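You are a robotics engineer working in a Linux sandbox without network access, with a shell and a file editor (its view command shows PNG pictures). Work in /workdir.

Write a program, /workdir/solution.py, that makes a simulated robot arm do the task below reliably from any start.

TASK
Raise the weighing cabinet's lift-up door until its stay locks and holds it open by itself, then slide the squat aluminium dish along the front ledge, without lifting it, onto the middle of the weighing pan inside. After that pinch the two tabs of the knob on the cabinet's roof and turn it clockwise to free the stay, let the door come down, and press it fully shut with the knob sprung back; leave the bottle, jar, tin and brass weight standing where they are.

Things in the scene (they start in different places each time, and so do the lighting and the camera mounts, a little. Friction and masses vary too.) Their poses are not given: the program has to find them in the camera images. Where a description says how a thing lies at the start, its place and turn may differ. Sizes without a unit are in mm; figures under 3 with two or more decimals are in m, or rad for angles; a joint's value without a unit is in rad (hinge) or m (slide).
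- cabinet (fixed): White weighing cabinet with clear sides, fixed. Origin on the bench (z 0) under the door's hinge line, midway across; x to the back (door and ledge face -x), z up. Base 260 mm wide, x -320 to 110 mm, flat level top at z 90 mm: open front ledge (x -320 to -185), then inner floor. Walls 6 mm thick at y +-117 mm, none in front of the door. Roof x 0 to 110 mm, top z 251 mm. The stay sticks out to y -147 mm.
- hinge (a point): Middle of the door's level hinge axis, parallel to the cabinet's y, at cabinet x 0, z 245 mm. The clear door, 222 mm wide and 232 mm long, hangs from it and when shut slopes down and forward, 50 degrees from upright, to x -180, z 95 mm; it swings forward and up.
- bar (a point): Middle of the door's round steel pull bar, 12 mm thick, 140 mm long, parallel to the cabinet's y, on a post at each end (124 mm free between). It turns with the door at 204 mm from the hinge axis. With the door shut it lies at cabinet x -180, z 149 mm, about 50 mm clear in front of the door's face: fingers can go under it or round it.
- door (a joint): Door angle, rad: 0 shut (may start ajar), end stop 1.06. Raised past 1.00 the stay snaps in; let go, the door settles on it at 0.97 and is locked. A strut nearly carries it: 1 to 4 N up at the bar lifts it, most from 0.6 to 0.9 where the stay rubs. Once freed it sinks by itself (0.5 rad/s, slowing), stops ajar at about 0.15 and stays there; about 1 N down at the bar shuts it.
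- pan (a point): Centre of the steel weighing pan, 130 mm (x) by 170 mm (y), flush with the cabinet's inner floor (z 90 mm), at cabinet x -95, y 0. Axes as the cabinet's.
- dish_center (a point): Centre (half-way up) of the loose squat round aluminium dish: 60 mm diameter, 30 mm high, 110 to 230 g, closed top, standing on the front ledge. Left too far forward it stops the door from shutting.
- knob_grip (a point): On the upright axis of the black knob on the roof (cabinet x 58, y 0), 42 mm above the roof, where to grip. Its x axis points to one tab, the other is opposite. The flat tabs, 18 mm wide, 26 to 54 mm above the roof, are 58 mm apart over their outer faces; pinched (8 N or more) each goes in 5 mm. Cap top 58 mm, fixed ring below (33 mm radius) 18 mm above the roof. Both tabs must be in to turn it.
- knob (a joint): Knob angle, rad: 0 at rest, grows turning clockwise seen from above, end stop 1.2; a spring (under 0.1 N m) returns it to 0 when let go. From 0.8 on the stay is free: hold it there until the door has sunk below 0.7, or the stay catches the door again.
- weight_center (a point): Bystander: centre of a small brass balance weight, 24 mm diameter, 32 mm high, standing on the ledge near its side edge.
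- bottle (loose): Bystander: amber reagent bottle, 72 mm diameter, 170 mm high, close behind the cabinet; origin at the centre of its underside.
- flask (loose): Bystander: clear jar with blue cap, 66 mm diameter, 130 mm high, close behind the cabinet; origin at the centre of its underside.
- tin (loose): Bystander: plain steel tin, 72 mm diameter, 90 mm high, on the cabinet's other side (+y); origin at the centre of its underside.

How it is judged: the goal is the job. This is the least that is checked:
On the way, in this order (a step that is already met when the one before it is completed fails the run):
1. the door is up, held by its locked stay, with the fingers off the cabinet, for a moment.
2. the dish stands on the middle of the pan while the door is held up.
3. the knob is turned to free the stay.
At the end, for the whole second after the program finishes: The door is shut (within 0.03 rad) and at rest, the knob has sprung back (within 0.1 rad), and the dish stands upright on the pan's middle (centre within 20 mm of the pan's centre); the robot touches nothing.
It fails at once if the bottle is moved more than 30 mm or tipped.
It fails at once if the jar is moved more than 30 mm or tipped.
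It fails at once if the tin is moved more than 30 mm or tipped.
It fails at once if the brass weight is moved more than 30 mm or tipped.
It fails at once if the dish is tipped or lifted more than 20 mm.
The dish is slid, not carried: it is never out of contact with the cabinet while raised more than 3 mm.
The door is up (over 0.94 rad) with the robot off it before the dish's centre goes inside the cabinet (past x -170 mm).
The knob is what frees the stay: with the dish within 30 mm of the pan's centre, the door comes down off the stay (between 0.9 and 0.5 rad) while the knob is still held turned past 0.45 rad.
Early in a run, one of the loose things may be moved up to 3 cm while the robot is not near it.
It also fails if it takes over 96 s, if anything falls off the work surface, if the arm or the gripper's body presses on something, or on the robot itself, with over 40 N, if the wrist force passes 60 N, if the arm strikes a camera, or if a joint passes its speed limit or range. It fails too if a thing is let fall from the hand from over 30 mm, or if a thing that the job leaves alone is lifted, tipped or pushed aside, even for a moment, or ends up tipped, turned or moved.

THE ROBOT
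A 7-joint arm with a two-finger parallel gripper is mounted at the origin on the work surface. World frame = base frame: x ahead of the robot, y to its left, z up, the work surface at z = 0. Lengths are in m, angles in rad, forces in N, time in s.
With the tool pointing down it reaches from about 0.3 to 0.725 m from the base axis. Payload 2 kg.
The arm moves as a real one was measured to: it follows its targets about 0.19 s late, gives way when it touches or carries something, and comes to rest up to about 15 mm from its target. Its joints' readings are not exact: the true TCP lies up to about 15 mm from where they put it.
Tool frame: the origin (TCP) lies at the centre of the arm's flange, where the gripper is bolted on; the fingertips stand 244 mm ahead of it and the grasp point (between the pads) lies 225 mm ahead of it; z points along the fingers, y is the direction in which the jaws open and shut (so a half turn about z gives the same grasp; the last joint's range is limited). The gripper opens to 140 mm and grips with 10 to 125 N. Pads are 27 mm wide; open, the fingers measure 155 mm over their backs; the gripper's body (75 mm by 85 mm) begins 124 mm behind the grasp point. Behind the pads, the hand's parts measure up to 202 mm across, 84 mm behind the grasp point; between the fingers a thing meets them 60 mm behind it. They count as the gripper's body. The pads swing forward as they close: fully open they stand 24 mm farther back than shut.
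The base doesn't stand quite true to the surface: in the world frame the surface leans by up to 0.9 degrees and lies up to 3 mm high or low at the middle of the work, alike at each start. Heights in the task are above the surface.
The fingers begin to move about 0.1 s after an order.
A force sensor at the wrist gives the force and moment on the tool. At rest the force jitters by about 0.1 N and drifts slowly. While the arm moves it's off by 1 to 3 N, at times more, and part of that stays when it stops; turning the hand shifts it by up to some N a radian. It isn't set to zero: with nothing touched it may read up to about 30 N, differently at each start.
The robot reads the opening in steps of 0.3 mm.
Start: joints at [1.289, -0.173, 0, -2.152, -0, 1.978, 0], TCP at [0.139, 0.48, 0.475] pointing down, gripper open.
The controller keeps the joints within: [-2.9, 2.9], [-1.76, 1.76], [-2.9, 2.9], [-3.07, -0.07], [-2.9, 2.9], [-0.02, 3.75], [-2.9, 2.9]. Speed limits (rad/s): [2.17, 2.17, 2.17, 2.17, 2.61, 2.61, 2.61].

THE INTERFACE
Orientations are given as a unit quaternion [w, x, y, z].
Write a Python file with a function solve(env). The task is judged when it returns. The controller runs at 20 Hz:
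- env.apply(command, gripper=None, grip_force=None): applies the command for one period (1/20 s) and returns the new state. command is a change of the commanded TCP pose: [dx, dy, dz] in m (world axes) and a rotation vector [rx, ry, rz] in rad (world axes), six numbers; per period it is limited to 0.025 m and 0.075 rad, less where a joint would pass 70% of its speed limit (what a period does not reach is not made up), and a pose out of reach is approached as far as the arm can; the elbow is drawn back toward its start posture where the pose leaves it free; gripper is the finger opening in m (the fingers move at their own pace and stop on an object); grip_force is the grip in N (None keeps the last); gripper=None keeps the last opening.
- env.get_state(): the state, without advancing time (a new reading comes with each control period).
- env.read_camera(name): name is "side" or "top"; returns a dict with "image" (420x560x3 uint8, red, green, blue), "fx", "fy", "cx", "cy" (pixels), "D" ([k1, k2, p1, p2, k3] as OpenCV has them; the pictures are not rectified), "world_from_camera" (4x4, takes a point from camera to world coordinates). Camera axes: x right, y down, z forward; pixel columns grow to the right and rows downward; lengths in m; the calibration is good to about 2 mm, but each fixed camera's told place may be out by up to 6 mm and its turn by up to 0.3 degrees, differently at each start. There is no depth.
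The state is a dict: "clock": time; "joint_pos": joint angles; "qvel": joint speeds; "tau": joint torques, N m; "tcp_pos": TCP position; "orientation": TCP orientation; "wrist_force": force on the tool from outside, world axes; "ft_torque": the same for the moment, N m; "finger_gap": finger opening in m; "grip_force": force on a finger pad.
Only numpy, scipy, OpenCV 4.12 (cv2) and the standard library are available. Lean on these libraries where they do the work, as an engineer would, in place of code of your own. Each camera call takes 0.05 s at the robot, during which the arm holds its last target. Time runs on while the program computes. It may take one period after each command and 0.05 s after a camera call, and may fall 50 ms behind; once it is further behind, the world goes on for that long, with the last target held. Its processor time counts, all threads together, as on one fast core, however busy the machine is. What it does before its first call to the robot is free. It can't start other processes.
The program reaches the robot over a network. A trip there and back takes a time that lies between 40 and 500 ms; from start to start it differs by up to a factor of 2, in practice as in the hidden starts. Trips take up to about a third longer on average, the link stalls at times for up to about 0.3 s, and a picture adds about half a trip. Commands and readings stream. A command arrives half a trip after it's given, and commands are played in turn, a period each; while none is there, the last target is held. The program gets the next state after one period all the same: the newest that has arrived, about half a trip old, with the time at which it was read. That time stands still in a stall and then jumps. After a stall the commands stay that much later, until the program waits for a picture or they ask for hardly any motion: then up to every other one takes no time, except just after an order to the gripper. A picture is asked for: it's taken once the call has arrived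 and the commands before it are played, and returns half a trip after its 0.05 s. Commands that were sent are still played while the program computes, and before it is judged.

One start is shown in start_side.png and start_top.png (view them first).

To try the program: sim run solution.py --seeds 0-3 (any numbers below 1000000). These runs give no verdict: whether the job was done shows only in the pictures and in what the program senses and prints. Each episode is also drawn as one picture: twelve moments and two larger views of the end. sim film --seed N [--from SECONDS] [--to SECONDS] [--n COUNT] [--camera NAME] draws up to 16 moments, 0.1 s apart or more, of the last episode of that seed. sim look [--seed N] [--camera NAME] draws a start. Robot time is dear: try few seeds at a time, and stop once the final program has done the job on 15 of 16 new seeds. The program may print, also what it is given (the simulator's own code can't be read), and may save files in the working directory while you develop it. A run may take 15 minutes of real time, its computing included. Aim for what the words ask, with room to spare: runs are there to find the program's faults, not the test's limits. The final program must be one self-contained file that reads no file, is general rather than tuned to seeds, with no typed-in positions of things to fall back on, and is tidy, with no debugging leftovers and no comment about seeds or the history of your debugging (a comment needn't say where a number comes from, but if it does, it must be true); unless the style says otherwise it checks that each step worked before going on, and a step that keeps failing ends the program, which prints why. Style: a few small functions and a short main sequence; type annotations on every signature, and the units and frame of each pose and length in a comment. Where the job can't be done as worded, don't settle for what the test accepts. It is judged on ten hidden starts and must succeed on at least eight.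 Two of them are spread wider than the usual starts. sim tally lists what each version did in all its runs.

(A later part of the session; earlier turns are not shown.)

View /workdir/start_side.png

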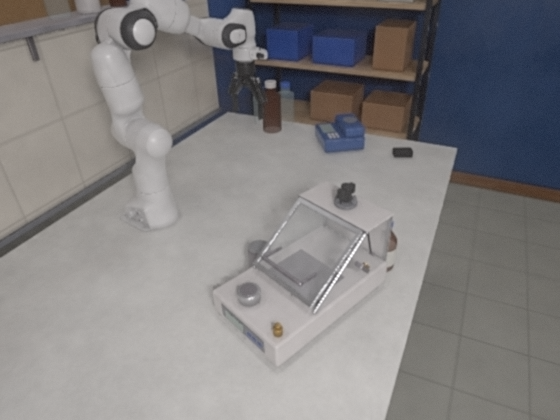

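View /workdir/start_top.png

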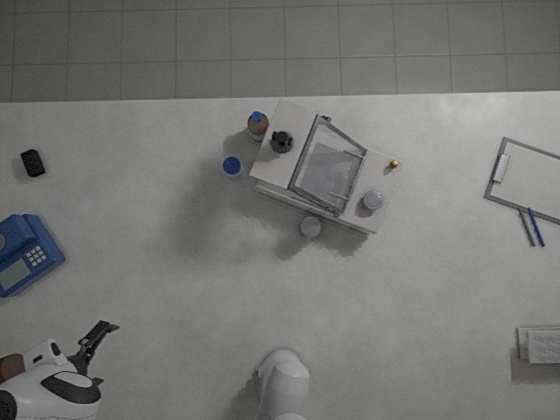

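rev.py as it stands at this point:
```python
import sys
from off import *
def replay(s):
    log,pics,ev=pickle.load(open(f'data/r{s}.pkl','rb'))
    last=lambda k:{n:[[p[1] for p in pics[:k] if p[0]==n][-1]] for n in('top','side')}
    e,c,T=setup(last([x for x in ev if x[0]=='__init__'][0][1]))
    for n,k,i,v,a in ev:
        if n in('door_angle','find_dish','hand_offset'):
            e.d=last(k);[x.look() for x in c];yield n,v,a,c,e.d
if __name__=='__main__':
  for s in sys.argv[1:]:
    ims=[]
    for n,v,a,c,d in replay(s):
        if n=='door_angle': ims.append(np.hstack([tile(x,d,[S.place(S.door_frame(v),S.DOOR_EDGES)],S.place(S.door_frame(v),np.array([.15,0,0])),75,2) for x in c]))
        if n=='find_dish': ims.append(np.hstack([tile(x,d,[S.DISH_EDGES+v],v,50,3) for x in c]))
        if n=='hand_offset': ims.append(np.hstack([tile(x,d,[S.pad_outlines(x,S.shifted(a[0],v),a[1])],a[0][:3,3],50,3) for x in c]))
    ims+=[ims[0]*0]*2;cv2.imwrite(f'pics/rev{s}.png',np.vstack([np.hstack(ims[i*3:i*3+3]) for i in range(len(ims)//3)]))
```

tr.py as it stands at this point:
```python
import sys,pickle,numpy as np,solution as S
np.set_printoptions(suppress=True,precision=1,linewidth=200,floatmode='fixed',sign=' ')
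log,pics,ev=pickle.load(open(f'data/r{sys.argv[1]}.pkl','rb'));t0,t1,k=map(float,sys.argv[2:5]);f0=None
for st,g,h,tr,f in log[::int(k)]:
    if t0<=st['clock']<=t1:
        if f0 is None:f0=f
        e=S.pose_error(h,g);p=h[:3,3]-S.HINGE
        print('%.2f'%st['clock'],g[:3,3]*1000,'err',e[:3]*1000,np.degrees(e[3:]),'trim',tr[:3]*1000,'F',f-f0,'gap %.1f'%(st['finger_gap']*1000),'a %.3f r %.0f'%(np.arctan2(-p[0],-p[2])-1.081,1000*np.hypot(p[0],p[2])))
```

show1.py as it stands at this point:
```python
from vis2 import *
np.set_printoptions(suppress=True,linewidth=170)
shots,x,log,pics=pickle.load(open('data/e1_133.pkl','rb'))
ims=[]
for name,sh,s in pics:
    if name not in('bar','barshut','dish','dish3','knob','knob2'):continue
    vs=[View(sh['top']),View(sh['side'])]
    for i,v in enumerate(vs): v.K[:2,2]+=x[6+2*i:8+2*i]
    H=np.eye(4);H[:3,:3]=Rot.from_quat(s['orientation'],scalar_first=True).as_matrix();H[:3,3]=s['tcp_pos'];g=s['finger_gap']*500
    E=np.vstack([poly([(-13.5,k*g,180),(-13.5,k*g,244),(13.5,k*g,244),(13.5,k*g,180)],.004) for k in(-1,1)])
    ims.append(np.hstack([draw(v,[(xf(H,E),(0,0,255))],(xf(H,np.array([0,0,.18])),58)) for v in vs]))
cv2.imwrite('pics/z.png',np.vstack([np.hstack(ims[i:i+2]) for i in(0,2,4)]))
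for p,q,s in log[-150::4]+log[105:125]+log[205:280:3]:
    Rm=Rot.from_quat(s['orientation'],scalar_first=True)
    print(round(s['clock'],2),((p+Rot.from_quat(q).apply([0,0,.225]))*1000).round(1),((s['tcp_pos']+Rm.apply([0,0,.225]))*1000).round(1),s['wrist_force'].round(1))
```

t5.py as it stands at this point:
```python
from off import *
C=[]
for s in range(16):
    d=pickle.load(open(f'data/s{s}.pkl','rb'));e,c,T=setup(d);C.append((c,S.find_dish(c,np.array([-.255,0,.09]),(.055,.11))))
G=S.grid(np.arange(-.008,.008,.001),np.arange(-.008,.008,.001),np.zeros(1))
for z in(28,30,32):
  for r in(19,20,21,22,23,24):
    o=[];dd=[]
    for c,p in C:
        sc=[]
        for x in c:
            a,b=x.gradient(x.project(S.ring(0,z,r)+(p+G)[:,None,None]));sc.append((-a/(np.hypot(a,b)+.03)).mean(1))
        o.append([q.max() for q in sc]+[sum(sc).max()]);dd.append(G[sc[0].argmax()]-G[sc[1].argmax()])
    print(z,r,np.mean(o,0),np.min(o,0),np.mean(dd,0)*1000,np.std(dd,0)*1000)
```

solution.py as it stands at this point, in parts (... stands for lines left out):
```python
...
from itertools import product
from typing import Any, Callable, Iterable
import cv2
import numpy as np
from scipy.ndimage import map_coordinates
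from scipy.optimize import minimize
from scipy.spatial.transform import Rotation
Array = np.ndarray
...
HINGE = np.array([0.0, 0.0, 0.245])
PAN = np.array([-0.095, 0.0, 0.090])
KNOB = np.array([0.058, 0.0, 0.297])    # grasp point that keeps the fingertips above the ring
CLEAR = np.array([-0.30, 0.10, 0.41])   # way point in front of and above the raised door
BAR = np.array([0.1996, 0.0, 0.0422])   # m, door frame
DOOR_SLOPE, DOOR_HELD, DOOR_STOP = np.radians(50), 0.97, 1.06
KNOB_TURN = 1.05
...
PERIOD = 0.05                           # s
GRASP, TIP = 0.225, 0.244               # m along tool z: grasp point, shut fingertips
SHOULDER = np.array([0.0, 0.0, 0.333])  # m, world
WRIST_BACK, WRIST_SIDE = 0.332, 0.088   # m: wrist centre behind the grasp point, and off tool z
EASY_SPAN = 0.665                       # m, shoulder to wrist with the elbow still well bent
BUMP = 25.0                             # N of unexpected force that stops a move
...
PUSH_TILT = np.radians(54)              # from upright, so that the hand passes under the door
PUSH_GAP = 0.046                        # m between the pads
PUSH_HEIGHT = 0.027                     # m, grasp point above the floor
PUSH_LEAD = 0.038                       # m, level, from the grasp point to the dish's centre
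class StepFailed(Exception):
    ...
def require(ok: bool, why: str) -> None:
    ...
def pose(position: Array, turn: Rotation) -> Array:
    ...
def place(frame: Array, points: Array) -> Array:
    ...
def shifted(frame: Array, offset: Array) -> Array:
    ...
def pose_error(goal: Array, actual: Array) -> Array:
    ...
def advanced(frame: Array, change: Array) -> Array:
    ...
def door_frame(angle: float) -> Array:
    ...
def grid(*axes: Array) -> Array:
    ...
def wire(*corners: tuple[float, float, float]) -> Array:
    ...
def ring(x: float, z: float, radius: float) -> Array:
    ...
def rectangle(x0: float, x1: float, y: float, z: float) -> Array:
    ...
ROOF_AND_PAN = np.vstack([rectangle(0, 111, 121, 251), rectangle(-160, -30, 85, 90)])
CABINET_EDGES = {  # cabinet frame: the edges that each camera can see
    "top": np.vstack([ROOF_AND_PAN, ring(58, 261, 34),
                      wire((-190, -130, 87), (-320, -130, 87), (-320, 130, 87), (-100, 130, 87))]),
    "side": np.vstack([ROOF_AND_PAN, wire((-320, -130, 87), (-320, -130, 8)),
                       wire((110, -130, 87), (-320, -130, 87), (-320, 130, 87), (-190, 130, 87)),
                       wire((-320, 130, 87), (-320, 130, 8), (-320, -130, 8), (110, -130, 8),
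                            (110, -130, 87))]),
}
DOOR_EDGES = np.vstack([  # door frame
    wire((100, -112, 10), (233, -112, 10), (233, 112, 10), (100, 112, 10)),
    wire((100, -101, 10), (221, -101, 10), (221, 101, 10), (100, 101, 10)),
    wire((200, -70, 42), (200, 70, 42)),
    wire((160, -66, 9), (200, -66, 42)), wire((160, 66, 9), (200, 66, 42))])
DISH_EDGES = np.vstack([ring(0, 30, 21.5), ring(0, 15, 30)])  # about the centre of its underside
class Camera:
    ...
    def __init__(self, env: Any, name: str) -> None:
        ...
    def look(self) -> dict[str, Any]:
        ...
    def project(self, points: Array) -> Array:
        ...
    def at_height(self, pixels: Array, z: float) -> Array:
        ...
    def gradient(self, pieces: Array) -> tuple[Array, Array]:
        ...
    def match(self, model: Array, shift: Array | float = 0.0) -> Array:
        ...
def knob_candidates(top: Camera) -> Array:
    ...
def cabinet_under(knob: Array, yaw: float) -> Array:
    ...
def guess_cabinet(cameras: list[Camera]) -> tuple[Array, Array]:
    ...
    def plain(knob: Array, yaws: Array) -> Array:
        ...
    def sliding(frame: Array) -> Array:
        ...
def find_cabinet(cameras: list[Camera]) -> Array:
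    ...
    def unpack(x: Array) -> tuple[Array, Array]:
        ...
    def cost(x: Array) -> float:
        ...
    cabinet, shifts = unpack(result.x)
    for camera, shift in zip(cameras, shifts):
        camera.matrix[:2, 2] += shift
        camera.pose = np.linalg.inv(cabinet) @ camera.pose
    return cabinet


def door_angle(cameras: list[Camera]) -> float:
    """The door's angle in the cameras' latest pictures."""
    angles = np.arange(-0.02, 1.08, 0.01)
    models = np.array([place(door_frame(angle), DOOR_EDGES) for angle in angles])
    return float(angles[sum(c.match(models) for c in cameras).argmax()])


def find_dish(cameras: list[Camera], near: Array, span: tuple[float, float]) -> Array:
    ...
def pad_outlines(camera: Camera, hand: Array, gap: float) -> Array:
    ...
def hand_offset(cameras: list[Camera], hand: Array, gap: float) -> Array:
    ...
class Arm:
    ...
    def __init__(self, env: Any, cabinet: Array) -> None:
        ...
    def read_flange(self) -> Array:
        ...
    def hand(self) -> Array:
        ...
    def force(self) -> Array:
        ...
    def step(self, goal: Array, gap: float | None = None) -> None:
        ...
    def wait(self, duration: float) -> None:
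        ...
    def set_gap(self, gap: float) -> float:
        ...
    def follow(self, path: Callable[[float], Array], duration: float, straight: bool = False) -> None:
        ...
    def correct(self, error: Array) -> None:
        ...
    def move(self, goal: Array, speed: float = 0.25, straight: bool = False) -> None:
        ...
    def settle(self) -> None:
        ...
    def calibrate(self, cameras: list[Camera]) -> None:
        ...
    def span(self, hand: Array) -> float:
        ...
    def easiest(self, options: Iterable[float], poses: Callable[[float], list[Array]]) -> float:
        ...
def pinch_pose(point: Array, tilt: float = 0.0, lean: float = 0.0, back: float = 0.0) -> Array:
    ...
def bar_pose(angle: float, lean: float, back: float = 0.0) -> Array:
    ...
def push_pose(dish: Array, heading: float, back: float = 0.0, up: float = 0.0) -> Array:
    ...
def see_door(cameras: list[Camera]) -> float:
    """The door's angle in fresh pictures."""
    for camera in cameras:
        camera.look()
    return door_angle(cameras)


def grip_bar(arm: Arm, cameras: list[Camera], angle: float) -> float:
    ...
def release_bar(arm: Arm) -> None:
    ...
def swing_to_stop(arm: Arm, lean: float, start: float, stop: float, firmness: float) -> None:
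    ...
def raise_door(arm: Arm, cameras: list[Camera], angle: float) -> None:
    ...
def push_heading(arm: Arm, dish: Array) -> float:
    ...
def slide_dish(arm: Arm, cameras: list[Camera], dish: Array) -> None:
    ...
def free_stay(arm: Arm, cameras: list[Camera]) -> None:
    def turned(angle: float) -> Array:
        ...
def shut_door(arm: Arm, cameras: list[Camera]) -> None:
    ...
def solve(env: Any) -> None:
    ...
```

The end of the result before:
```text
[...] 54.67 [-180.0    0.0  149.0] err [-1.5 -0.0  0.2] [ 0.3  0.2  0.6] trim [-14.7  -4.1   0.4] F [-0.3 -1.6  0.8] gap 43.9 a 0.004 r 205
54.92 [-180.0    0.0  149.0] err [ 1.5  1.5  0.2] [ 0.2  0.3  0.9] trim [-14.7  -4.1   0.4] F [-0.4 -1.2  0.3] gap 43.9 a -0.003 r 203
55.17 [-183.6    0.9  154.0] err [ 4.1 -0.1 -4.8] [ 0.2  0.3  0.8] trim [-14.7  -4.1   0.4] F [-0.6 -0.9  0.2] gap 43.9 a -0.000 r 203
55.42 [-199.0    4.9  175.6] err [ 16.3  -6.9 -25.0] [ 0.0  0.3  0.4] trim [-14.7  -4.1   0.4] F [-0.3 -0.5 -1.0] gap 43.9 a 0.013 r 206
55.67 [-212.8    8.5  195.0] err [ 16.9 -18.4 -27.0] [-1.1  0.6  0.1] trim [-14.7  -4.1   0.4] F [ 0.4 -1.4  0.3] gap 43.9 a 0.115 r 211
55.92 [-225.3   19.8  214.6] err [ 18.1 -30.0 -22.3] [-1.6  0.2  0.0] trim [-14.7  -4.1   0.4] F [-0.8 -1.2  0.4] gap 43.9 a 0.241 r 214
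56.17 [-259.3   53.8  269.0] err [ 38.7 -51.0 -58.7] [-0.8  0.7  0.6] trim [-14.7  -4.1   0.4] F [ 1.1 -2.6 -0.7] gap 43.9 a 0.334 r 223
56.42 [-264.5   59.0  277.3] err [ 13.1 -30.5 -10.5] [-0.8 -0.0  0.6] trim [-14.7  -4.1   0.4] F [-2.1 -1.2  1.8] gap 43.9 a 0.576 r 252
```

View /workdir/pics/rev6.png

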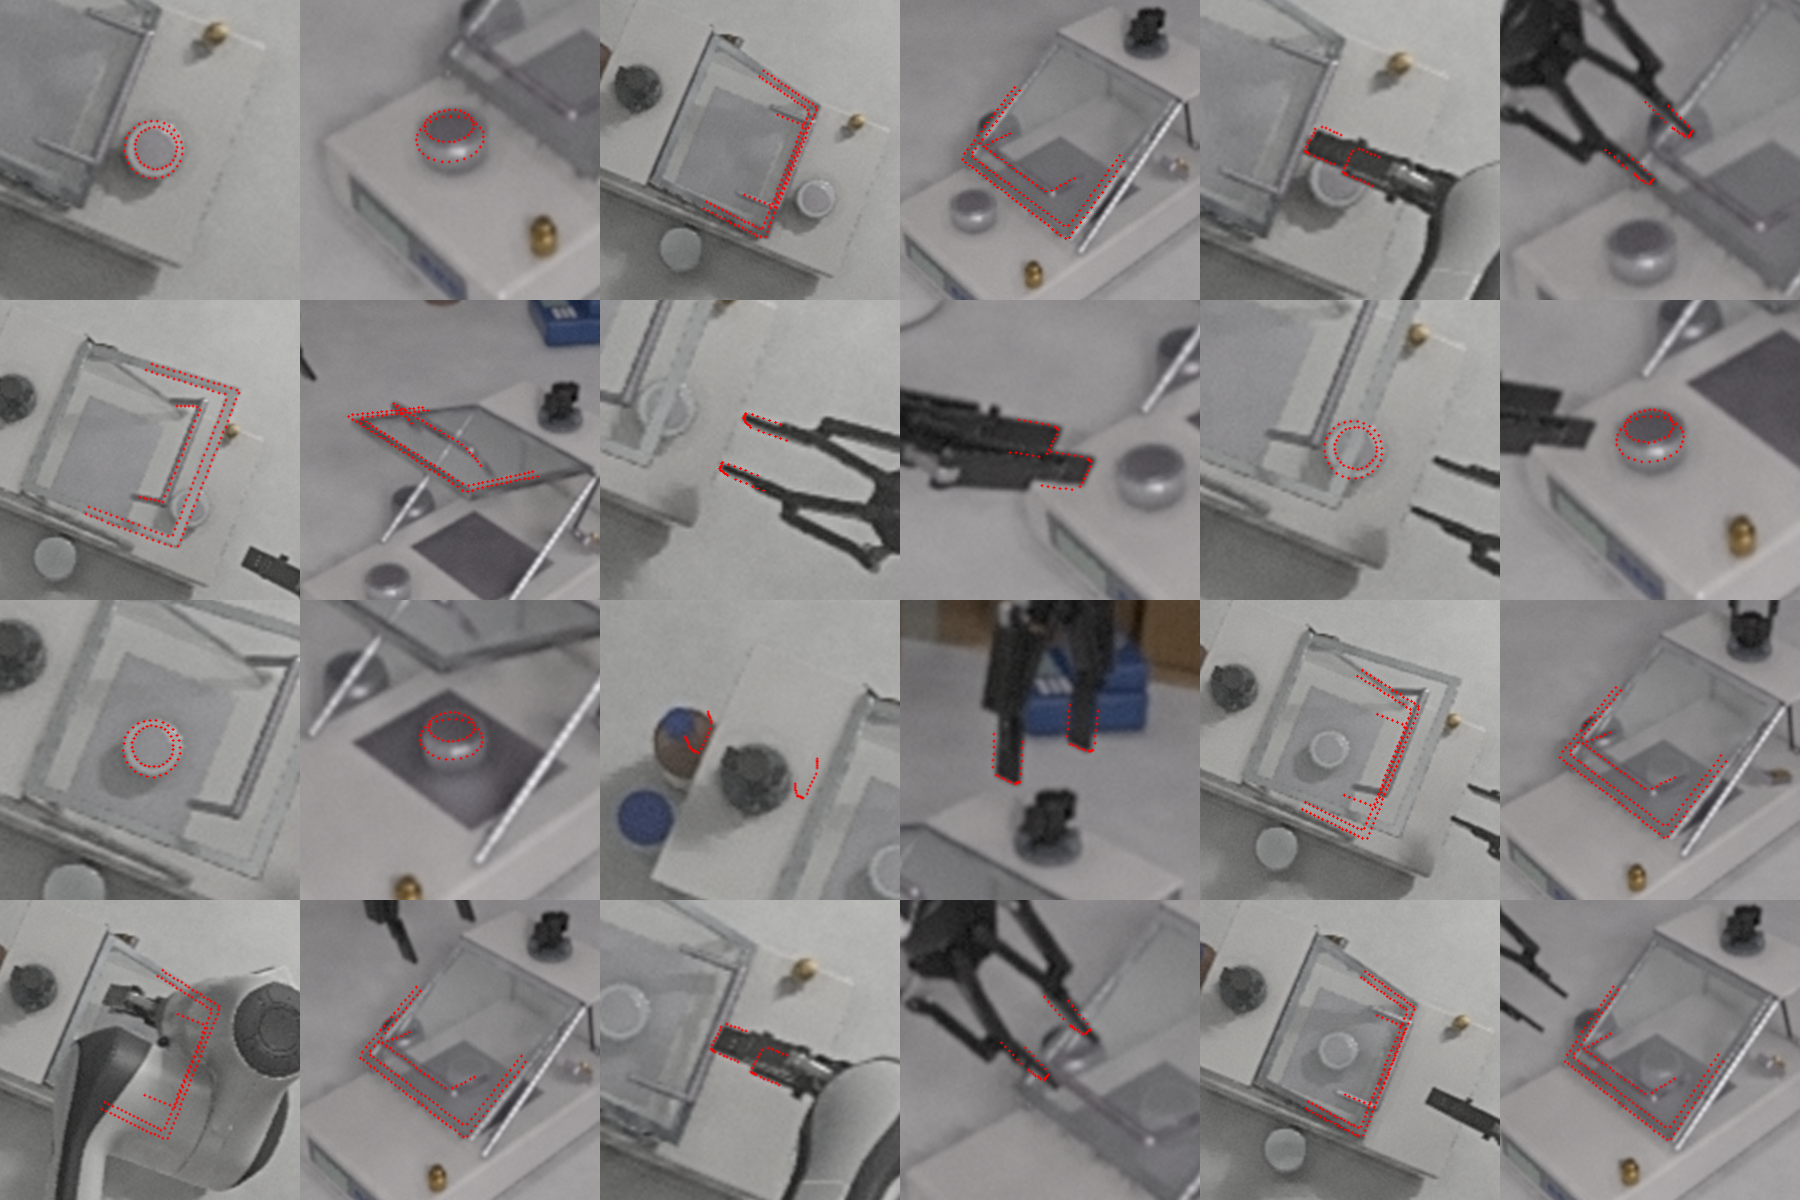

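```bash
cd /workdir; cat > t6.py <<'E'
from rev import *
M=np.vstack([S.wire((20,-111,0),(232,-111,0),(232,111,0),(20,111,0)),S.wire((199.6,-70,42.2),(199.6,70,42.2))])
rows=[]
for s in(1,6,11):
    r=[]
    L=[]
    for n,v,a,c,d in replay(s):
        if n=='door_angle':
            A=.97 if v>.8 else 0
            L.append(np.hstack([tile(x,d,[S.place(S.door_frame(A),M)],S.place(S.door_frame(A),np.array([.16,0,.01])),58,4) for x in c]))
    rows.append(np.hstack([L[1],L[-1]]))
cv2.imwrite('pics/z.png',np.vstack(rows))
E
python3 t6.py; for s in 1 6; do python3 tr.py $s 53.5 55 3; python3 tr.py $s 13.5 15.5 4; done
```

View /workdir/pics/z.png

View /workdir/pics/rev11.png

```text
53.57 [-175.3    0.0  140.2] err [-2.7 -2.4 10.9] [ 0.1 -0.3 -0.2] trim [-11.6  -8.7  -7.2] F [ 0.0  0.0  0.0] gap 10.4 a 0.004 r 201
53.72 [-173.9    0.0  137.6] err [-3.0 -2.5 11.4] [ 0.2 -0.4 -0.1] trim [-11.6  -8.7  -7.2] F [-0.6  0.5  1.2] gap 10.4 a -0.008 r 201
53.87 [-172.5    0.0  134.9] err [-3.8 -2.5 12.8] [ 0.2 -0.6 -0.1] trim [-11.6  -8.7  -7.2] F [-1.5  1.7  3.4] gap 10.4 a -0.015 r 201
54.02 [-171.1    0.0  132.3] err [-5.1 -2.5 15.4] [ 0.2 -0.6 -0.1] trim [-11.6  -8.7  -7.2] F [-2.2  1.8  4.6] gap 10.4 a -0.015 r 201
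54.16 [-171.6    0.0  133.2] err [-4.5 -2.5 14.3] [ 0.2 -0.6 -0.1] trim [-11.6  -8.7  -7.2] F [-3.1  2.4  6.2] gap 10.4 a -0.016 r 201
54.32 [-175.3    0.0  140.2] err [-0.8 -2.6  7.3] [ 0.1 -0.7 -0.2] trim [-11.6  -8.7  -7.2] F [-2.5  2.4  5.6] gap 10.4 a -0.016 r 201
54.47 [-179.0    0.0  147.2] err [ 2.8 -2.6  0.5] [ 0.1 -0.7 -0.2] trim [-11.6  -8.7  -7.2] F [-1.4  1.8  4.0] gap 10.4 a -0.015 r 201
54.62 [-180.0    0.0  149.0] err [ 3.6 -2.6 -1.1] [ 0.0 -0.8 -0.2] trim [-11.6  -8.7  -7.2] F [-0.0  2.0  1.2] gap 10.4 a -0.013 r 201
54.77 [-180.0    0.0  149.0] err [ 3.4 -2.7 -0.9] [ 0.0 -0.8 -0.3] trim [-11.6  -8.7  -7.2] F [-1.5 -0.4 -1.7] gap 26.5 a -0.012 r 201
54.92 [-180.0    0.0  149.0] err [ 2.0 -2.9 -0.6] [-0.1 -0.7 -0.4] trim [-11.6  -8.7  -7.2] F [-1.1 -0.3 -1.6] gap 43.9 a -0.007 r 203
13.63 [-158.8    0.0  375.3] err [-12.2  -1.1 -13.4] [-0.5  0.8 -0.1] trim [-8.6 -0.2 -4.9] F [ 0.0  0.0  0.0] gap 10.1 a 1.090 r 207
13.83 [-156.6    0.0  378.7] err [-13.3  -1.1 -15.1] [-0.5  0.9 -0.1] trim [-8.6 -0.2 -4.9] F [-0.8 -2.1 -2.8] gap 10.1 a 1.099 r 207
14.03 [-154.5    0.0  382.1] err [-15.3  -1.2 -18.3] [-0.4  1.1 -0.1] trim [-8.6 -0.2 -4.9] F [-1.3 -2.4 -4.1] gap 10.1 a 1.100 r 207
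14.23 [-152.3    0.0  385.4] err [-17.3  -1.2 -21.4] [-0.3  1.3 -0.1] trim [-8.6 -0.2 -4.9] F [-2.1 -3.3 -5.7] gap 10.1 a 1.102 r 207
14.43 [-156.1    0.0  379.5] err [-13.3  -1.2 -15.3] [-0.3  1.5 -0.2] trim [-8.6 -0.2 -4.9] F [-2.8 -3.3 -8.0] gap 10.1 a 1.103 r 207
14.63 [-167.4    0.0  361.9] err [-2.4 -1.1  2.0] [-0.2  1.5 -0.2] trim [-8.6 -0.2 -4.9] F [ 0.3 -3.4 -4.7] gap 10.1 a 1.100 r 207
14.83 [-171.9    0.0  354.8] err [ 1.1 -0.9  7.7] [-0.1  1.5 -0.3] trim [-8.6 -0.2 -4.9] F [ 2.8 -5.2  0.3] gap 10.1 a 1.092 r 207
15.03 [-175.4    0.0  349.0] err [ 1.3 -0.9  8.1] [ 0.2  2.1 -0.5] trim [-8.6 -0.2 -4.9] F [ 2.2 -4.5  1.5] gap 10.1 a 1.062 r 207
15.23 [-178.8    0.0  343.2] err [ 2.5 -0.8 10.1] [ 0.3  2.3 -0.5] trim [-8.6 -0.2 -4.9] F [ 2.3 -4.2  1.2] gap 10.1 a 1.040 r 207
15.43 [-179.0    0.0  342.8] err [-0.3 -0.8  5.1] [ 0.2  1.4 -0.5] trim [-8.6 -0.2 -4.9] F [ 1.7 -4.9  2.1] gap 14.2 a 1.011 r 207
53.64 [-178.1    0.0  145.5] err [-1.7 -1.1  8.4] [-0.2 -0.5 -0.2] trim [-9.8  1.0 -0.9] F [ 0.0  0.0  0.0] gap 10.4 a 0.021 r 202
53.79 [-176.7    0.0  142.8] err [-2.4 -1.1  9.7] [-0.2 -0.6 -0.2] trim [-9.8  1.0 -0.9] F [-0.6 -0.3 -0.7] gap 10.4 a 0.013 r 202
53.94 [-175.3    0.0  140.2] err [-2.7 -1.1 10.3] [-0.2 -0.6 -0.2] trim [-9.8  1.0 -0.9] F [-0.2 -0.1 -0.9] gap 10.4 a 0.002 r 202
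54.09 [-173.9    0.0  137.6] err [-2.9 -1.2 10.9] [-0.2 -0.6 -0.2] trim [-9.8  1.0 -0.9] F [-1.5  1.0  1.4] gap 10.4 a -0.010 r 201
54.24 [-172.5    0.0  134.9] err [-4.3 -1.1 13.5] [-0.3 -0.7 -0.2] trim [-9.8  1.0 -0.9] F [-1.4  1.5  2.1] gap 10.4 a -0.011 r 201
54.39 [-172.9    0.0  135.6] err [-3.8 -1.1 12.6] [-0.3 -0.8 -0.2] trim [-9.8  1.0 -0.9] F [-2.2  2.2  3.8] gap 10.4 a -0.012 r 201
54.54 [-176.0    0.0  141.5] err [-0.6 -1.1  6.7] [-0.4 -0.9 -0.3] trim [-9.8  1.0 -0.9] F [-2.0  1.9  3.4] gap 10.4 a -0.012 r 201
54.69 [-179.2    0.0  147.5] err [ 2.4 -1.2  0.9] [-0.4 -0.9 -0.3] trim [-9.8  1.0 -0.9] F [-0.6  2.4  2.2] gap 10.4 a -0.011 r 202
54.84 [-180.0    0.0  149.0] err [ 3.0 -1.3 -0.5] [-0.4 -0.9 -0.3] trim [-9.8  1.0 -0.9] F [ 0.3  2.3  0.5] gap 10.4 a -0.009 r 202
54.99 [-180.0    0.0  149.0] err [ 3.0 -1.3 -0.4] [-0.4 -0.9 -0.3] trim [-9.8  1.0 -0.9] F [ 1.1  1.7 -2.8] gap 30.7 a -0.009 r 202
13.50 [-174.4    0.0  350.8] err [ -7.0  -3.2 -15.0] [-1.6 -1.0 -0.0] trim [-2.9  4.6  1.9] F [ 0.0  0.0  0.0] gap 10.4 a 0.954 r 203
13.70 [-172.3    0.0  354.3] err [ -5.7  -3.3 -11.5] [-1.6 -0.6 -0.0] trim [-2.9  4.6  1.9] F [ 0.2 -0.3  0.5] gap 10.4 a 0.992 r 203
13.90 [-171.2    0.0  356.0] err [-4.7 -3.4 -9.3] [-1.6 -0.1 -0.0] trim [-2.9  4.6  1.9] F [ 0.2 -0.3  1.0] gap 10.4 a 1.014 r 203
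14.10 [-169.0    0.0  359.3] err [ -5.9  -3.4 -10.9] [-1.6  0.2 -0.0] trim [-2.9  4.6  1.9] F [-0.1 -0.3  0.4] gap 10.4 a 1.024 r 203
14.30 [-166.9    0.0  362.7] err [ -6.5  -3.4 -11.5] [-1.6  0.3 -0.0] trim [-2.9  4.6  1.9] F [-0.4 -0.3  0.3] gap 10.4 a 1.039 r 203
14.50 [-164.7    0.0  366.1] err [ -6.5  -3.4 -11.2] [-1.6  0.3 -0.0] trim [-2.9  4.6  1.9] F [ 0.6  0.7  0.6] gap 10.4 a 1.060 r 203
14.70 [-162.6    0.0  369.4] err [ -7.9  -3.4 -13.4] [-1.6  0.5 -0.1] trim [-2.9  4.6  1.9] F [-1.0 -2.2 -2.2] gap 10.4 a 1.067 r 203
14.90 [-160.4    0.0  372.8] err [ -9.9  -3.4 -16.6] [-1.6  0.7 -0.1] trim [-2.9  4.6  1.9] F [-1.6 -2.4 -3.8] gap 10.4 a 1.068 r 203
15.10 [-158.2    0.0  376.2] err [-11.9  -3.4 -19.7] [-1.5  0.9 -0.1] trim [-2.9  4.6  1.9] F [-2.3 -3.5 -5.8] gap 10.4 a 1.070 r 203
15.30 [-163.0    0.0  368.8] err [ -7.1  -3.5 -12.2] [-1.4  1.0 -0.1] trim [-2.9  4.6  1.9] F [-2.2 -3.5 -6.0] gap 10.4 a 1.070 r 203
15.50 [-170.3    0.0  357.3] err [-0.2 -3.5 -1.2] [-1.4  1.0 -0.2] trim [-2.9  4.6  1.9] F [ 0.4 -1.4 -2.8] gap 10.4 a 1.067 r 204
```

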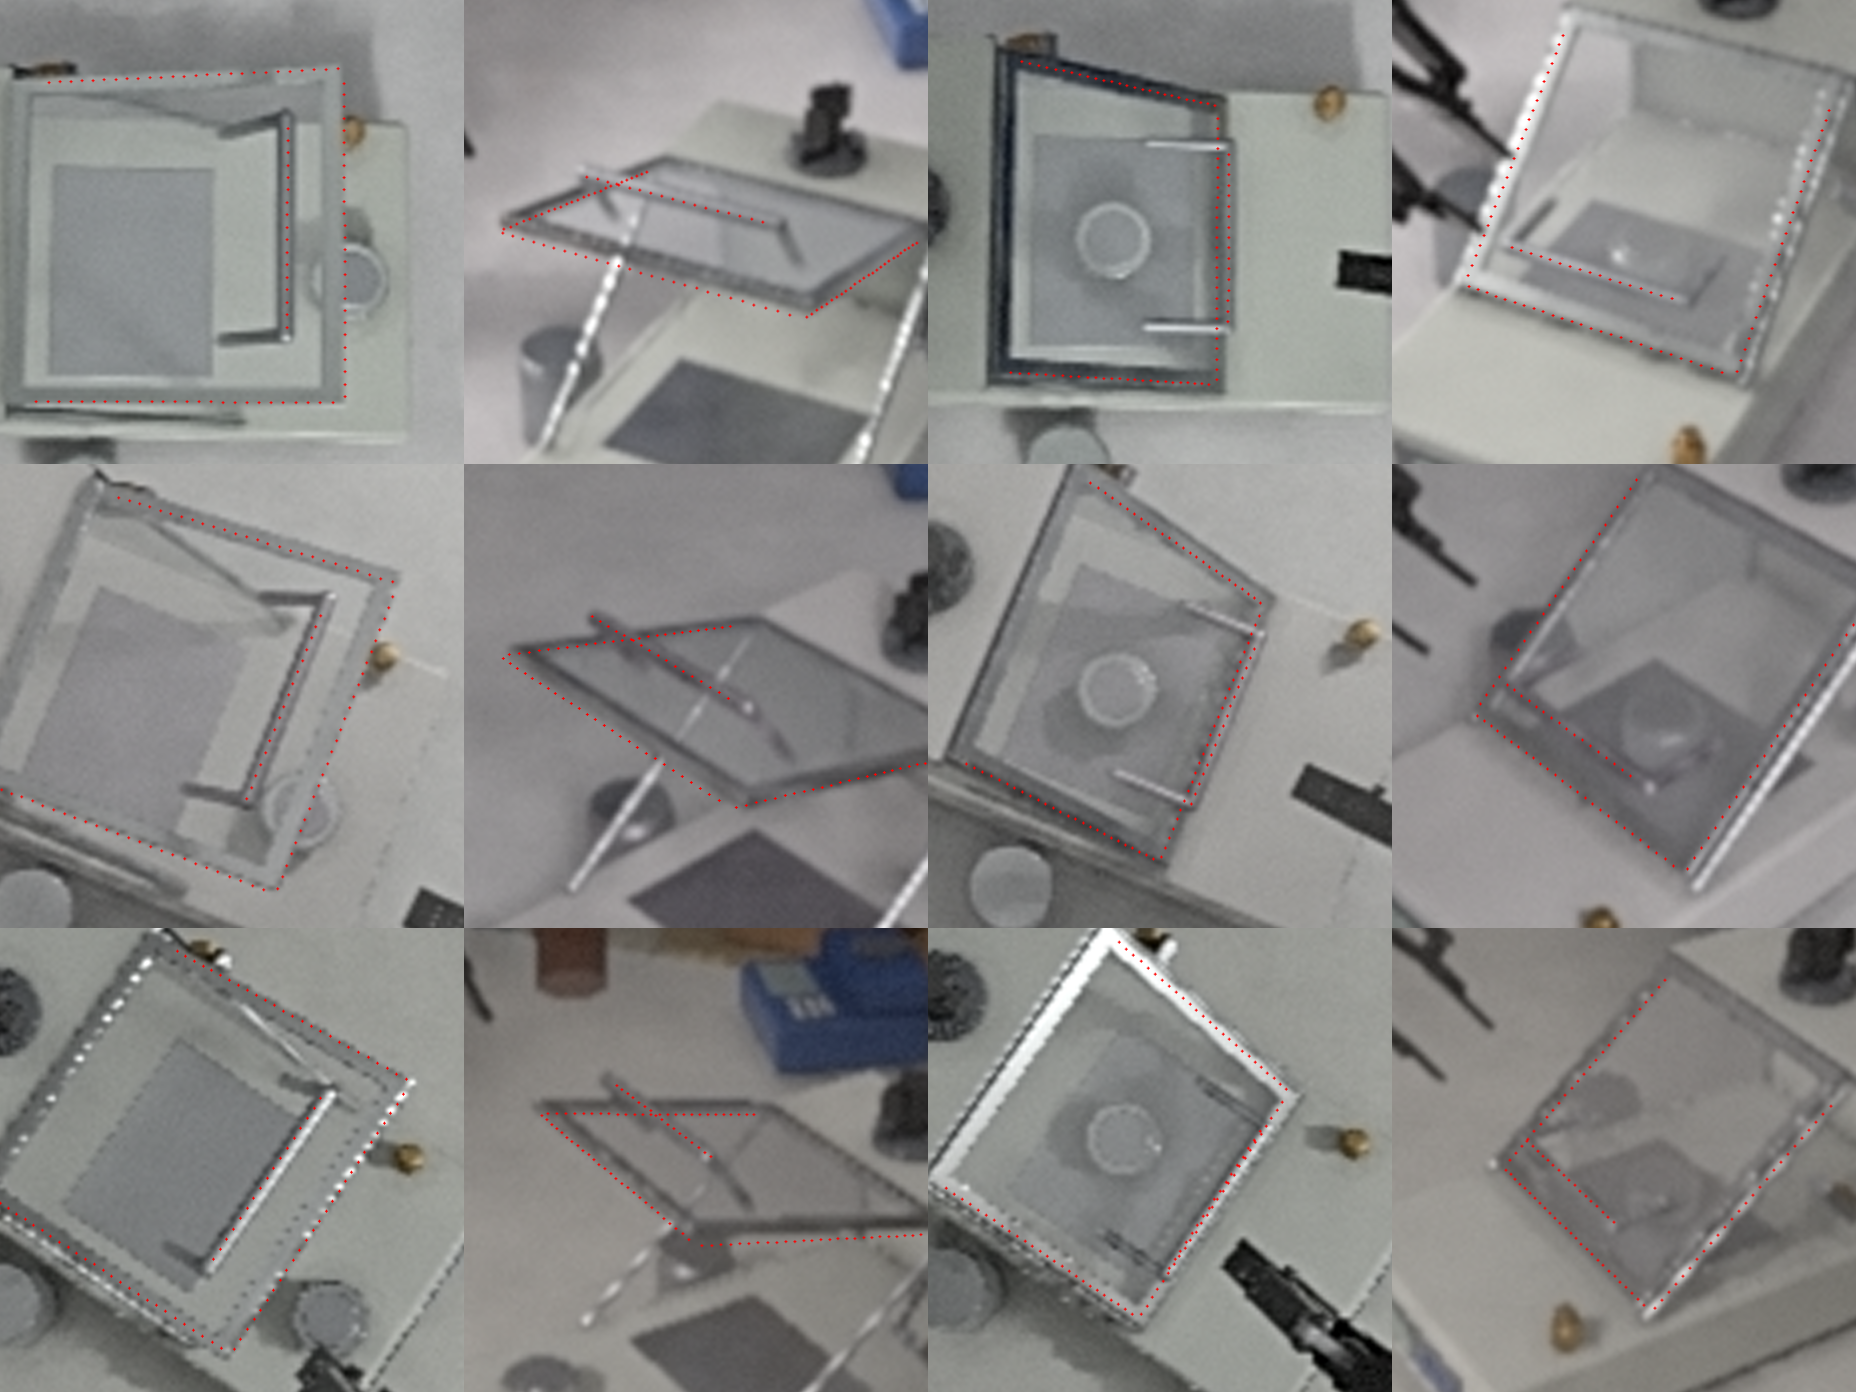

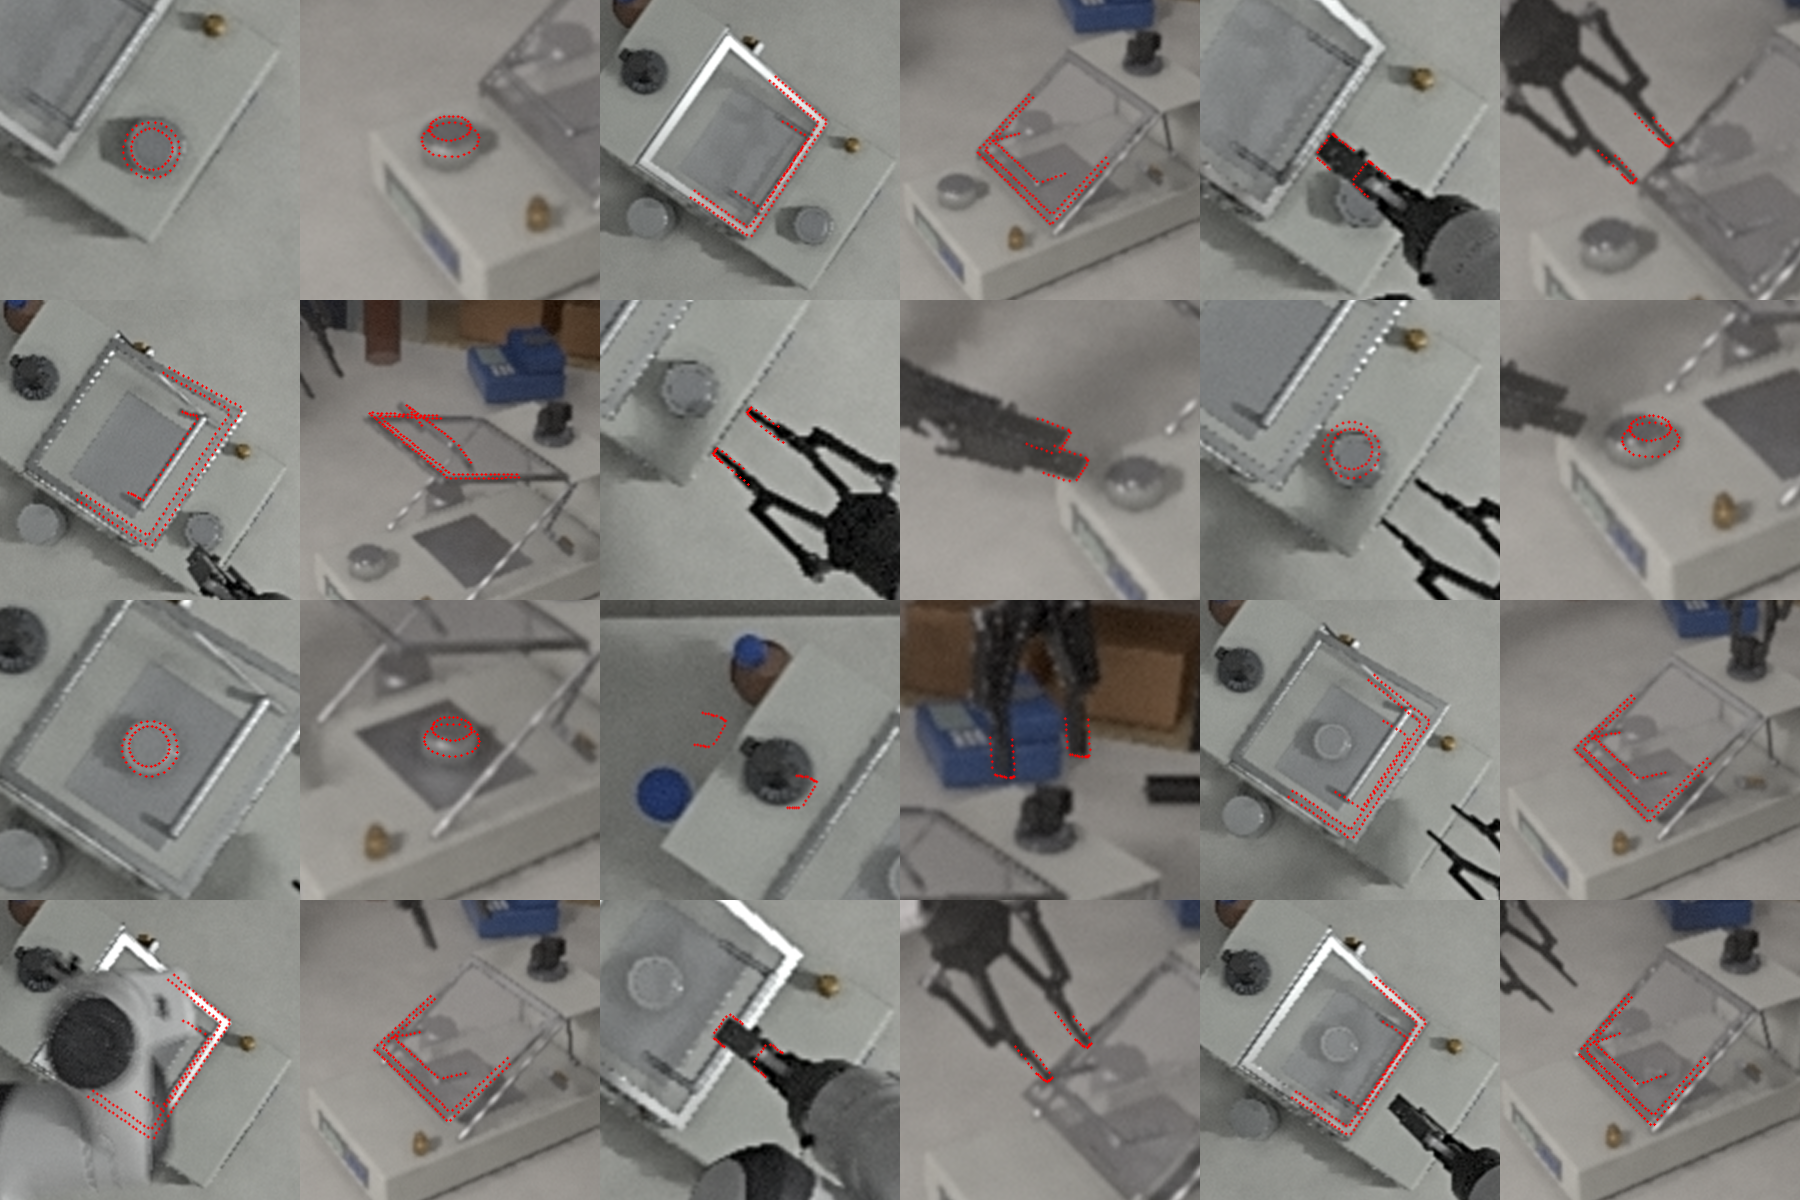

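```bash
cd /workdir; cat > t7.py <<'E'
from rev import *
import copy
def cp(c): 
    o=[copy.copy(x) for x in c]
    for x in o: x.env=None
    return o
D=[];K=[]
for s in range(16):
    d=pickle.load(open(f'data/s{s}.pkl','rb'));e,c,T=setup(d);D.append((f's{s}',cp(c),S.find_dish(c,np.array([-.255,0,.09]),(.055,.11)),d));K.append((f's{s}',cp(c),None))
for s in sys.argv[1:]:
    j=0;ds=[]
    for n,v,a,c,d in replay(s):
        if n=='find_dish': ds.append((f'r{s}.{len(ds)}',cp(c),v,d))
        if n=='door_angle':
            if j==1:K.append((f'r{s}',cp(c),.97))
            if j==3:K.append((f'r{s}',cp(c),.15))
            if j==4:K.append((f'r{s}',cp(c),0.))
            j+=1
    D+=ds
pickle.dump((D,K),open('data/DK.pkl','wb'))
E
python3 t7.py 1 3 6 11 12; cat > t8.py <<'E'
from rev import *
D,K=pickle.load(open('data/DK.pkl','rb'))
np.set_printoptions(precision=2)
D=[d for d in D if d[0]!='r11.1']
for ci in(0,1):
 for nm,sg in(('near',1),('far',-1)):
  for z in(0,4,10,20,26,30):
    row=[];row2=[]
    for r in range(18,35,2):
        u=[];w=[]
        for _,c,p,_ in D:
            x=c[ci];R=S.ring(0,z,r);dv=x.pose[:3,3]-p;k=sg*(R[:,0,:2]@dv[:2])>0
            u.append(x.match(R[k]+p));a,b=x.gradient(x.project(R[k]+p));w.append((-a/(np.hypot(a,b)+.02)).mean())
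        row.append(np.mean(u));row2.append(np.mean(w))
    print(ci,nm,z,np.array(row),np.array(row2))
E
python3 t8.py
```

```text
0 near 0 [0.36 0.29 0.25 0.26 0.31 0.36 0.33 0.28 0.27] [-0.09 -0.22 -0.29 -0.24 -0.11  0.01  0.13  0.27  0.39]
0 near 4 [0.38 0.31 0.26 0.27 0.31 0.36 0.35 0.29 0.26] [-0.07 -0.18 -0.3  -0.28 -0.15 -0.01  0.11  0.25  0.38]
0 near 10 [0.39 0.37 0.27 0.28 0.3  0.35 0.38 0.3  0.26] [-0.02 -0.12 -0.27 -0.32 -0.22 -0.07  0.07  0.21  0.35]
0 near 20 [0.36 0.42 0.33 0.28 0.32 0.34 0.37 0.35 0.27] [ 0.08 -0.05 -0.17 -0.32 -0.33 -0.18 -0.    0.14  0.28]
0 near 26 [0.32 0.41 0.38 0.26 0.35 0.35 0.35 0.36 0.29] [ 0.15 -0.   -0.12 -0.28 -0.35 -0.25 -0.06  0.1   0.24]
0 near 30 [0.3  0.4  0.4  0.27 0.35 0.36 0.34 0.36 0.3 ] [ 0.21  0.04 -0.09 -0.24 -0.36 -0.29 -0.11  0.08  0.21]
0 far 0 [0.07 0.12 0.16 0.18 0.2  0.2  0.23 0.28 0.27] [0.12 0.17 0.21 0.24 0.2  0.12 0.04 0.02 0.05]
0 far 4 [0.09 0.14 0.18 0.2  0.2  0.2  0.25 0.28 0.26] [0.12 0.18 0.23 0.26 0.2  0.11 0.03 0.01 0.05]
0 far 10 [0.11 0.17 0.21 0.23 0.22 0.22 0.29 0.28 0.24] [0.13 0.21 0.27 0.28 0.2  0.07 0.   0.   0.04]
0 far 20 [0.15 0.21 0.26 0.24 0.21 0.28 0.29 0.24 0.23] [ 0.17  0.27  0.33  0.3   0.14  0.02 -0.03 -0.01  0.06]
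0 far 26 [0.18 0.25 0.29 0.23 0.24 0.29 0.27 0.23 0.21] [ 0.2   0.31  0.36  0.28  0.1  -0.01 -0.05 -0.01  0.11]
0 far 30 [0.19 0.27 0.29 0.21 0.27 0.3  0.26 0.23 0.21] [ 0.23  0.34  0.37  0.25  0.07 -0.03 -0.05  0.    0.14]
1 near 0 [0.45 0.47 0.46 0.36 0.21 0.24 0.35 0.42 0.45] [-0.65 -0.66 -0.64 -0.56 -0.29  0.06  0.33  0.49  0.58]
1 near 4 [0.38 0.46 0.5  0.5  0.44 0.3  0.2  0.25 0.34] [-0.57 -0.63 -0.66 -0.66 -0.61 -0.44 -0.12  0.19  0.41]
1 near 10 [0.01 0.13 0.27 0.38 0.45 0.47 0.42 0.32 0.23] [-0.14 -0.33 -0.48 -0.58 -0.61 -0.58 -0.51 -0.37 -0.16]
1 near 20 [0.24 0.2  0.12 0.04 0.07 0.12 0.2  0.3  0.32] [ 0.6   0.56  0.46  0.26  0.05 -0.12 -0.27 -0.36 -0.37]
1 near 26 [0.35 0.39 0.39 0.33 0.26 0.23 0.17 0.12 0.11] [ 0.59  0.65  0.65  0.6   0.49  0.36  0.24  0.09 -0.06]
1 near 30 [0.32 0.39 0.43 0.42 0.37 0.31 0.27 0.22 0.14] [0.5  0.6  0.65 0.64 0.59 0.51 0.43 0.34 0.23]
1 far 0 [ 0.05  0.06  0.04  0.02  0.   -0.01  0.    0.    0.01] [-0.41 -0.39 -0.37 -0.36 -0.33 -0.28 -0.23 -0.17 -0.11]
1 far 4 [-0.05 -0.05 -0.05 -0.06 -0.06 -0.04 -0.01  0.02  0.03] [-0.3  -0.29 -0.28 -0.28 -0.26 -0.22 -0.17 -0.11 -0.02]
1 far 10 [-0.13 -0.15 -0.14 -0.12 -0.09 -0.03  0.04  0.11  0.23] [-0.16 -0.16 -0.16 -0.15 -0.12 -0.05  0.05  0.19  0.32]
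1 far 20 [-0.03 -0.01  0.11  0.3   0.44  0.54  0.59  0.58  0.56] [-0.03  0.12  0.33  0.49  0.55  0.58  0.59  0.58  0.57]
1 far 26 [0.34 0.5  0.6  0.62 0.63 0.63 0.62 0.58 0.49] [0.46 0.62 0.69 0.7  0.66 0.61 0.56 0.53 0.48]
1 far 30 [0.53 0.59 0.61 0.59 0.58 0.56 0.5  0.4  0.29] [0.67 0.72 0.71 0.67 0.6  0.54 0.48 0.39 0.28]
```

```bash
cd /workdir; cat > t9.py <<'E'
from rev import *
D,K=pickle.load(open('data/DK.pkl','rb'))
G=S.grid(np.arange(-.04,.04,.002),np.arange(-.04,.04,.002),np.zeros(1))
def sg(x,M): a,b=x.gradient(x.project(M));return (-a/(np.hypot(a,b)+.02)).mean(-1)
F=[]
for nm,c,p,_ in D:
    P=(p+G)[:,None,None];R=S.ring(0,4,26);R=R[R[:,0,:2]@(c[1].pose[:3,3]-p)[:2]>0]
    F.append([c[0].match(S.ring(0,30,21.5)+P),c[0].match(S.ring(0,15,30)+P),c[0].match(S.ring(0,28,28)+P),c[1].match(S.DISH_EDGES+P),sg(c[1],S.ring(0,30,22)+P),-sg(c[1],R+P),c[1].match(S.ring(0,30,22)+P),c[1].match(R+P)])
F=np.array(F)
for w in([.5,.5,0,1,0,0,0,0],[.5,.5,0,0,1,.5,0,0],[.5,0,.5,0,1,.5,0,0],[.5,.5,0,0,1,0,0,0],[.5,.5,0,0,0,0,.67,.33],[0,0,0,0,1,.5,0,0]):
    sc=np.einsum('k,nkg->ng',w,F);m=[];pos=[]
    for (nm,c,p,_),s in zip(D,sc):
        k=s.argmax();m.append((s[k],s[k]-s[np.linalg.norm(G-G[k],axis=1)>.009].max()));pos.append(p+G[k])
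    m=np.array(m);pos=np.array(pos)[16:,:2].reshape(-1,3,2)*1000
    print(w,m.min(0),m.mean(0),(pos[:,1]-pos[:,0]).round().tolist(),pos[:,2].round().tolist())
# door
A=np.arange(-.04,1.1,.005)
def lines(wo,wi,lo,li,h): return [S.wire((60,k*w,h),(l,k*w,h)) for k in(-1,1) for w,l in((wo,lo),(wi,li))]+[S.wire((l,-w,h),(l,w,h)) for w,l in((wo,lo),(wi,li))]
KK=[k for k in K if k[2] in(0,.97)]
d=np.array([114,101,234,221,6.])
for it in range(2):
  for j in range(5):
    sc=[]
    for e in range(-6,7):
        q=d.copy();q[j]+=e;M=np.vstack(lines(*q));sc.append(np.mean([x.match(S.place(S.door_frame(a),M)) for _,c,a in KK for x in c]))
    d[j]+=np.argmax(sc)-6;print(d,np.array(sc))
for nm,c,a in KK:
  print(nm,a,[np.array([x.match(S.place(S.door_frame(a),S.wire((200,-60,42+e),(200,60,42+e)))) for e in range(-10,11,2)]).round(1) for x in c[1:]])
E
python3 t9.py
```

```text
[0.5, 0.5, 0, 1, 0, 0, 0, 0] [0.557 0.089] [0.794 0.201] [[-2.0, 0.0], [1.0, -1.0], [1.0, -1.0], [10.0, -12.0], [-1.0, 1.0]] [[-93.0, 0.0], [-92.0, -1.0], [-95.0, 2.0], [-88.0, -1.0], [-93.0, 1.0]]
[0.5, 0.5, 0, 0, 1, 0.5, 0, 0] [1.078 0.214] [1.343 0.397] [[-2.0, 0.0], [-1.0, -1.0], [1.0, -1.0], [-2.0, 2.0], [-1.0, 1.0]] [[-93.0, -2.0], [-92.0, -1.0], [-95.0, -4.0], [-84.0, -1.0], [-95.0, -1.0]]
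[0.5, 0, 0.5, 0, 1, 0.5, 0, 0] [1.023 0.147] [1.34  0.362] [[0.0, 0.0], [1.0, 1.0], [1.0, -1.0], [-2.0, 2.0], [1.0, 1.0]] [[-93.0, 0.0], [-92.0, 1.0], [-95.0, -4.0], [-86.0, -1.0], [-95.0, -1.0]]
[0.5, 0.5, 0, 0, 1, 0, 0, 0] [0.726 0.029] [1.05  0.226] [[-2.0, -4.0], [1.0, -1.0], [1.0, -1.0], [-2.0, 8.0], [1.0, -1.0]] [[-93.0, -4.0], [-92.0, -1.0], [-95.0, -4.0], [-84.0, -1.0], [-95.0, -1.0]]
[0.5, 0.5, 0, 0, 0, 0, 0.67, 0.33] [0.574 0.012] [0.842 0.167] [[-2.0, -4.0], [1.0, -1.0], [1.0, -1.0], [0.0, 10.0], [-1.0, 1.0]] [[-95.0, 0.0], [-92.0, -1.0], [-95.0, 2.0], [-86.0, -1.0], [-93.0, 1.0]]
[0, 0, 0, 0, 1, 0.5, 0, 0] [0.685 0.038] [1.024 0.295] [[-42.0, 36.0], [-1.0, -1.0], [-1.0, -1.0], [-4.0, 0.0], [1.0, -1.0]] [[-89.0, -2.0], [-92.0, 1.0], [-95.0, -4.0], [-82.0, 17.0], [-95.0, -1.0]]
[111. 101. 234. 221.   6.] [0.401 0.419 0.43  0.434 0.431 0.425 0.43  0.429 0.426 0.424 0.418 0.411 0.409]
[111.  99. 234. 221.   6.] [0.385 0.401 0.415 0.426 0.436 0.436 0.434 0.435 0.431 0.423 0.419 0.407 0.391]
[111.  99. 232. 221.   6.] [0.429 0.434 0.437 0.438 0.439 0.439 0.436 0.42  0.415 0.409 0.406 0.402 0.399]
[111.  99. 232. 217.   6.] [0.457 0.458 0.46  0.456 0.446 0.445 0.439 0.433 0.432 0.431 0.435 0.446 0.449]
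[111.  99. 232. 217.  10.] [0.395 0.407 0.416 0.426 0.438 0.443 0.46  0.467 0.469 0.471 0.472 0.467 0.463]
[115.  99. 232. 217.  10.] [0.45  0.426 0.414 0.421 0.441 0.459 0.472 0.479 0.482 0.483 0.486 0.481 0.47 ]
[115. 100. 232. 217.  10.] [0.413 0.422 0.437 0.453 0.468 0.477 0.486 0.487 0.485 0.478 0.473 0.461 0.449]
[115. 100. 232. 217.  10.] [0.458 0.465 0.469 0.477 0.484 0.487 0.487 0.484 0.479 0.467 0.465 0.463 0.465]
[115. 100. 232. 218.  10.] [0.458 0.463 0.468 0.474 0.477 0.481 0.487 0.489 0.482 0.477 0.475 0.472 0.469]
[115. 100. 232. 218.  10.] [0.436 0.438 0.448 0.47  0.48  0.486 0.489 0.484 0.472 0.462 0.454 0.452 0.448]
r1 0.97 [array([0.2, 0.4, 0.5, 0.6, 0.1, 0.6, 0.7, 0.5, 0.3, 0.3, 0.3])]
r1 0.0 [array([0.7, 0.7, 0.7, 0.7, 0.7, 0.7, 0.6, 0.6, 0.6, 0.5, 0.4])]
r3 0.97 [array([ 0.3,  0.4,  0.5,  0.4,  0.4,  0.3,  0.4, -0. ,  0.2,  0.2,  0.4])]
r6 0.97 [array([0.4, 0.4, 0.3, 0.3, 0.2, 0.4, 0.5, 0.5, 0.5, 0.4, 0.3])]
r6 0.0 [array([0.2, 0.2, 0.2, 0.2, 0.2, 0.2, 0.2, 0.1, 0.1, 0.2, 0.1])]
r11 0.97 [array([0.3, 0.1, 0.2, 0.3, 0.2, 0.3, 0.3, 0.4, 0.3, 0.4, 0.3])]
r11 0.0 [array([0.4, 0.4, 0.4, 0.4, 0.4, 0.4, 0.4, 0.4, 0.4, 0.4, 0.3])]
r12 0.97 [array([0.2, 0.4, 0.5, 0.5, 0.3, 0.2, 0. , 0.1, 0.3, 0.4, 0.3])]
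```

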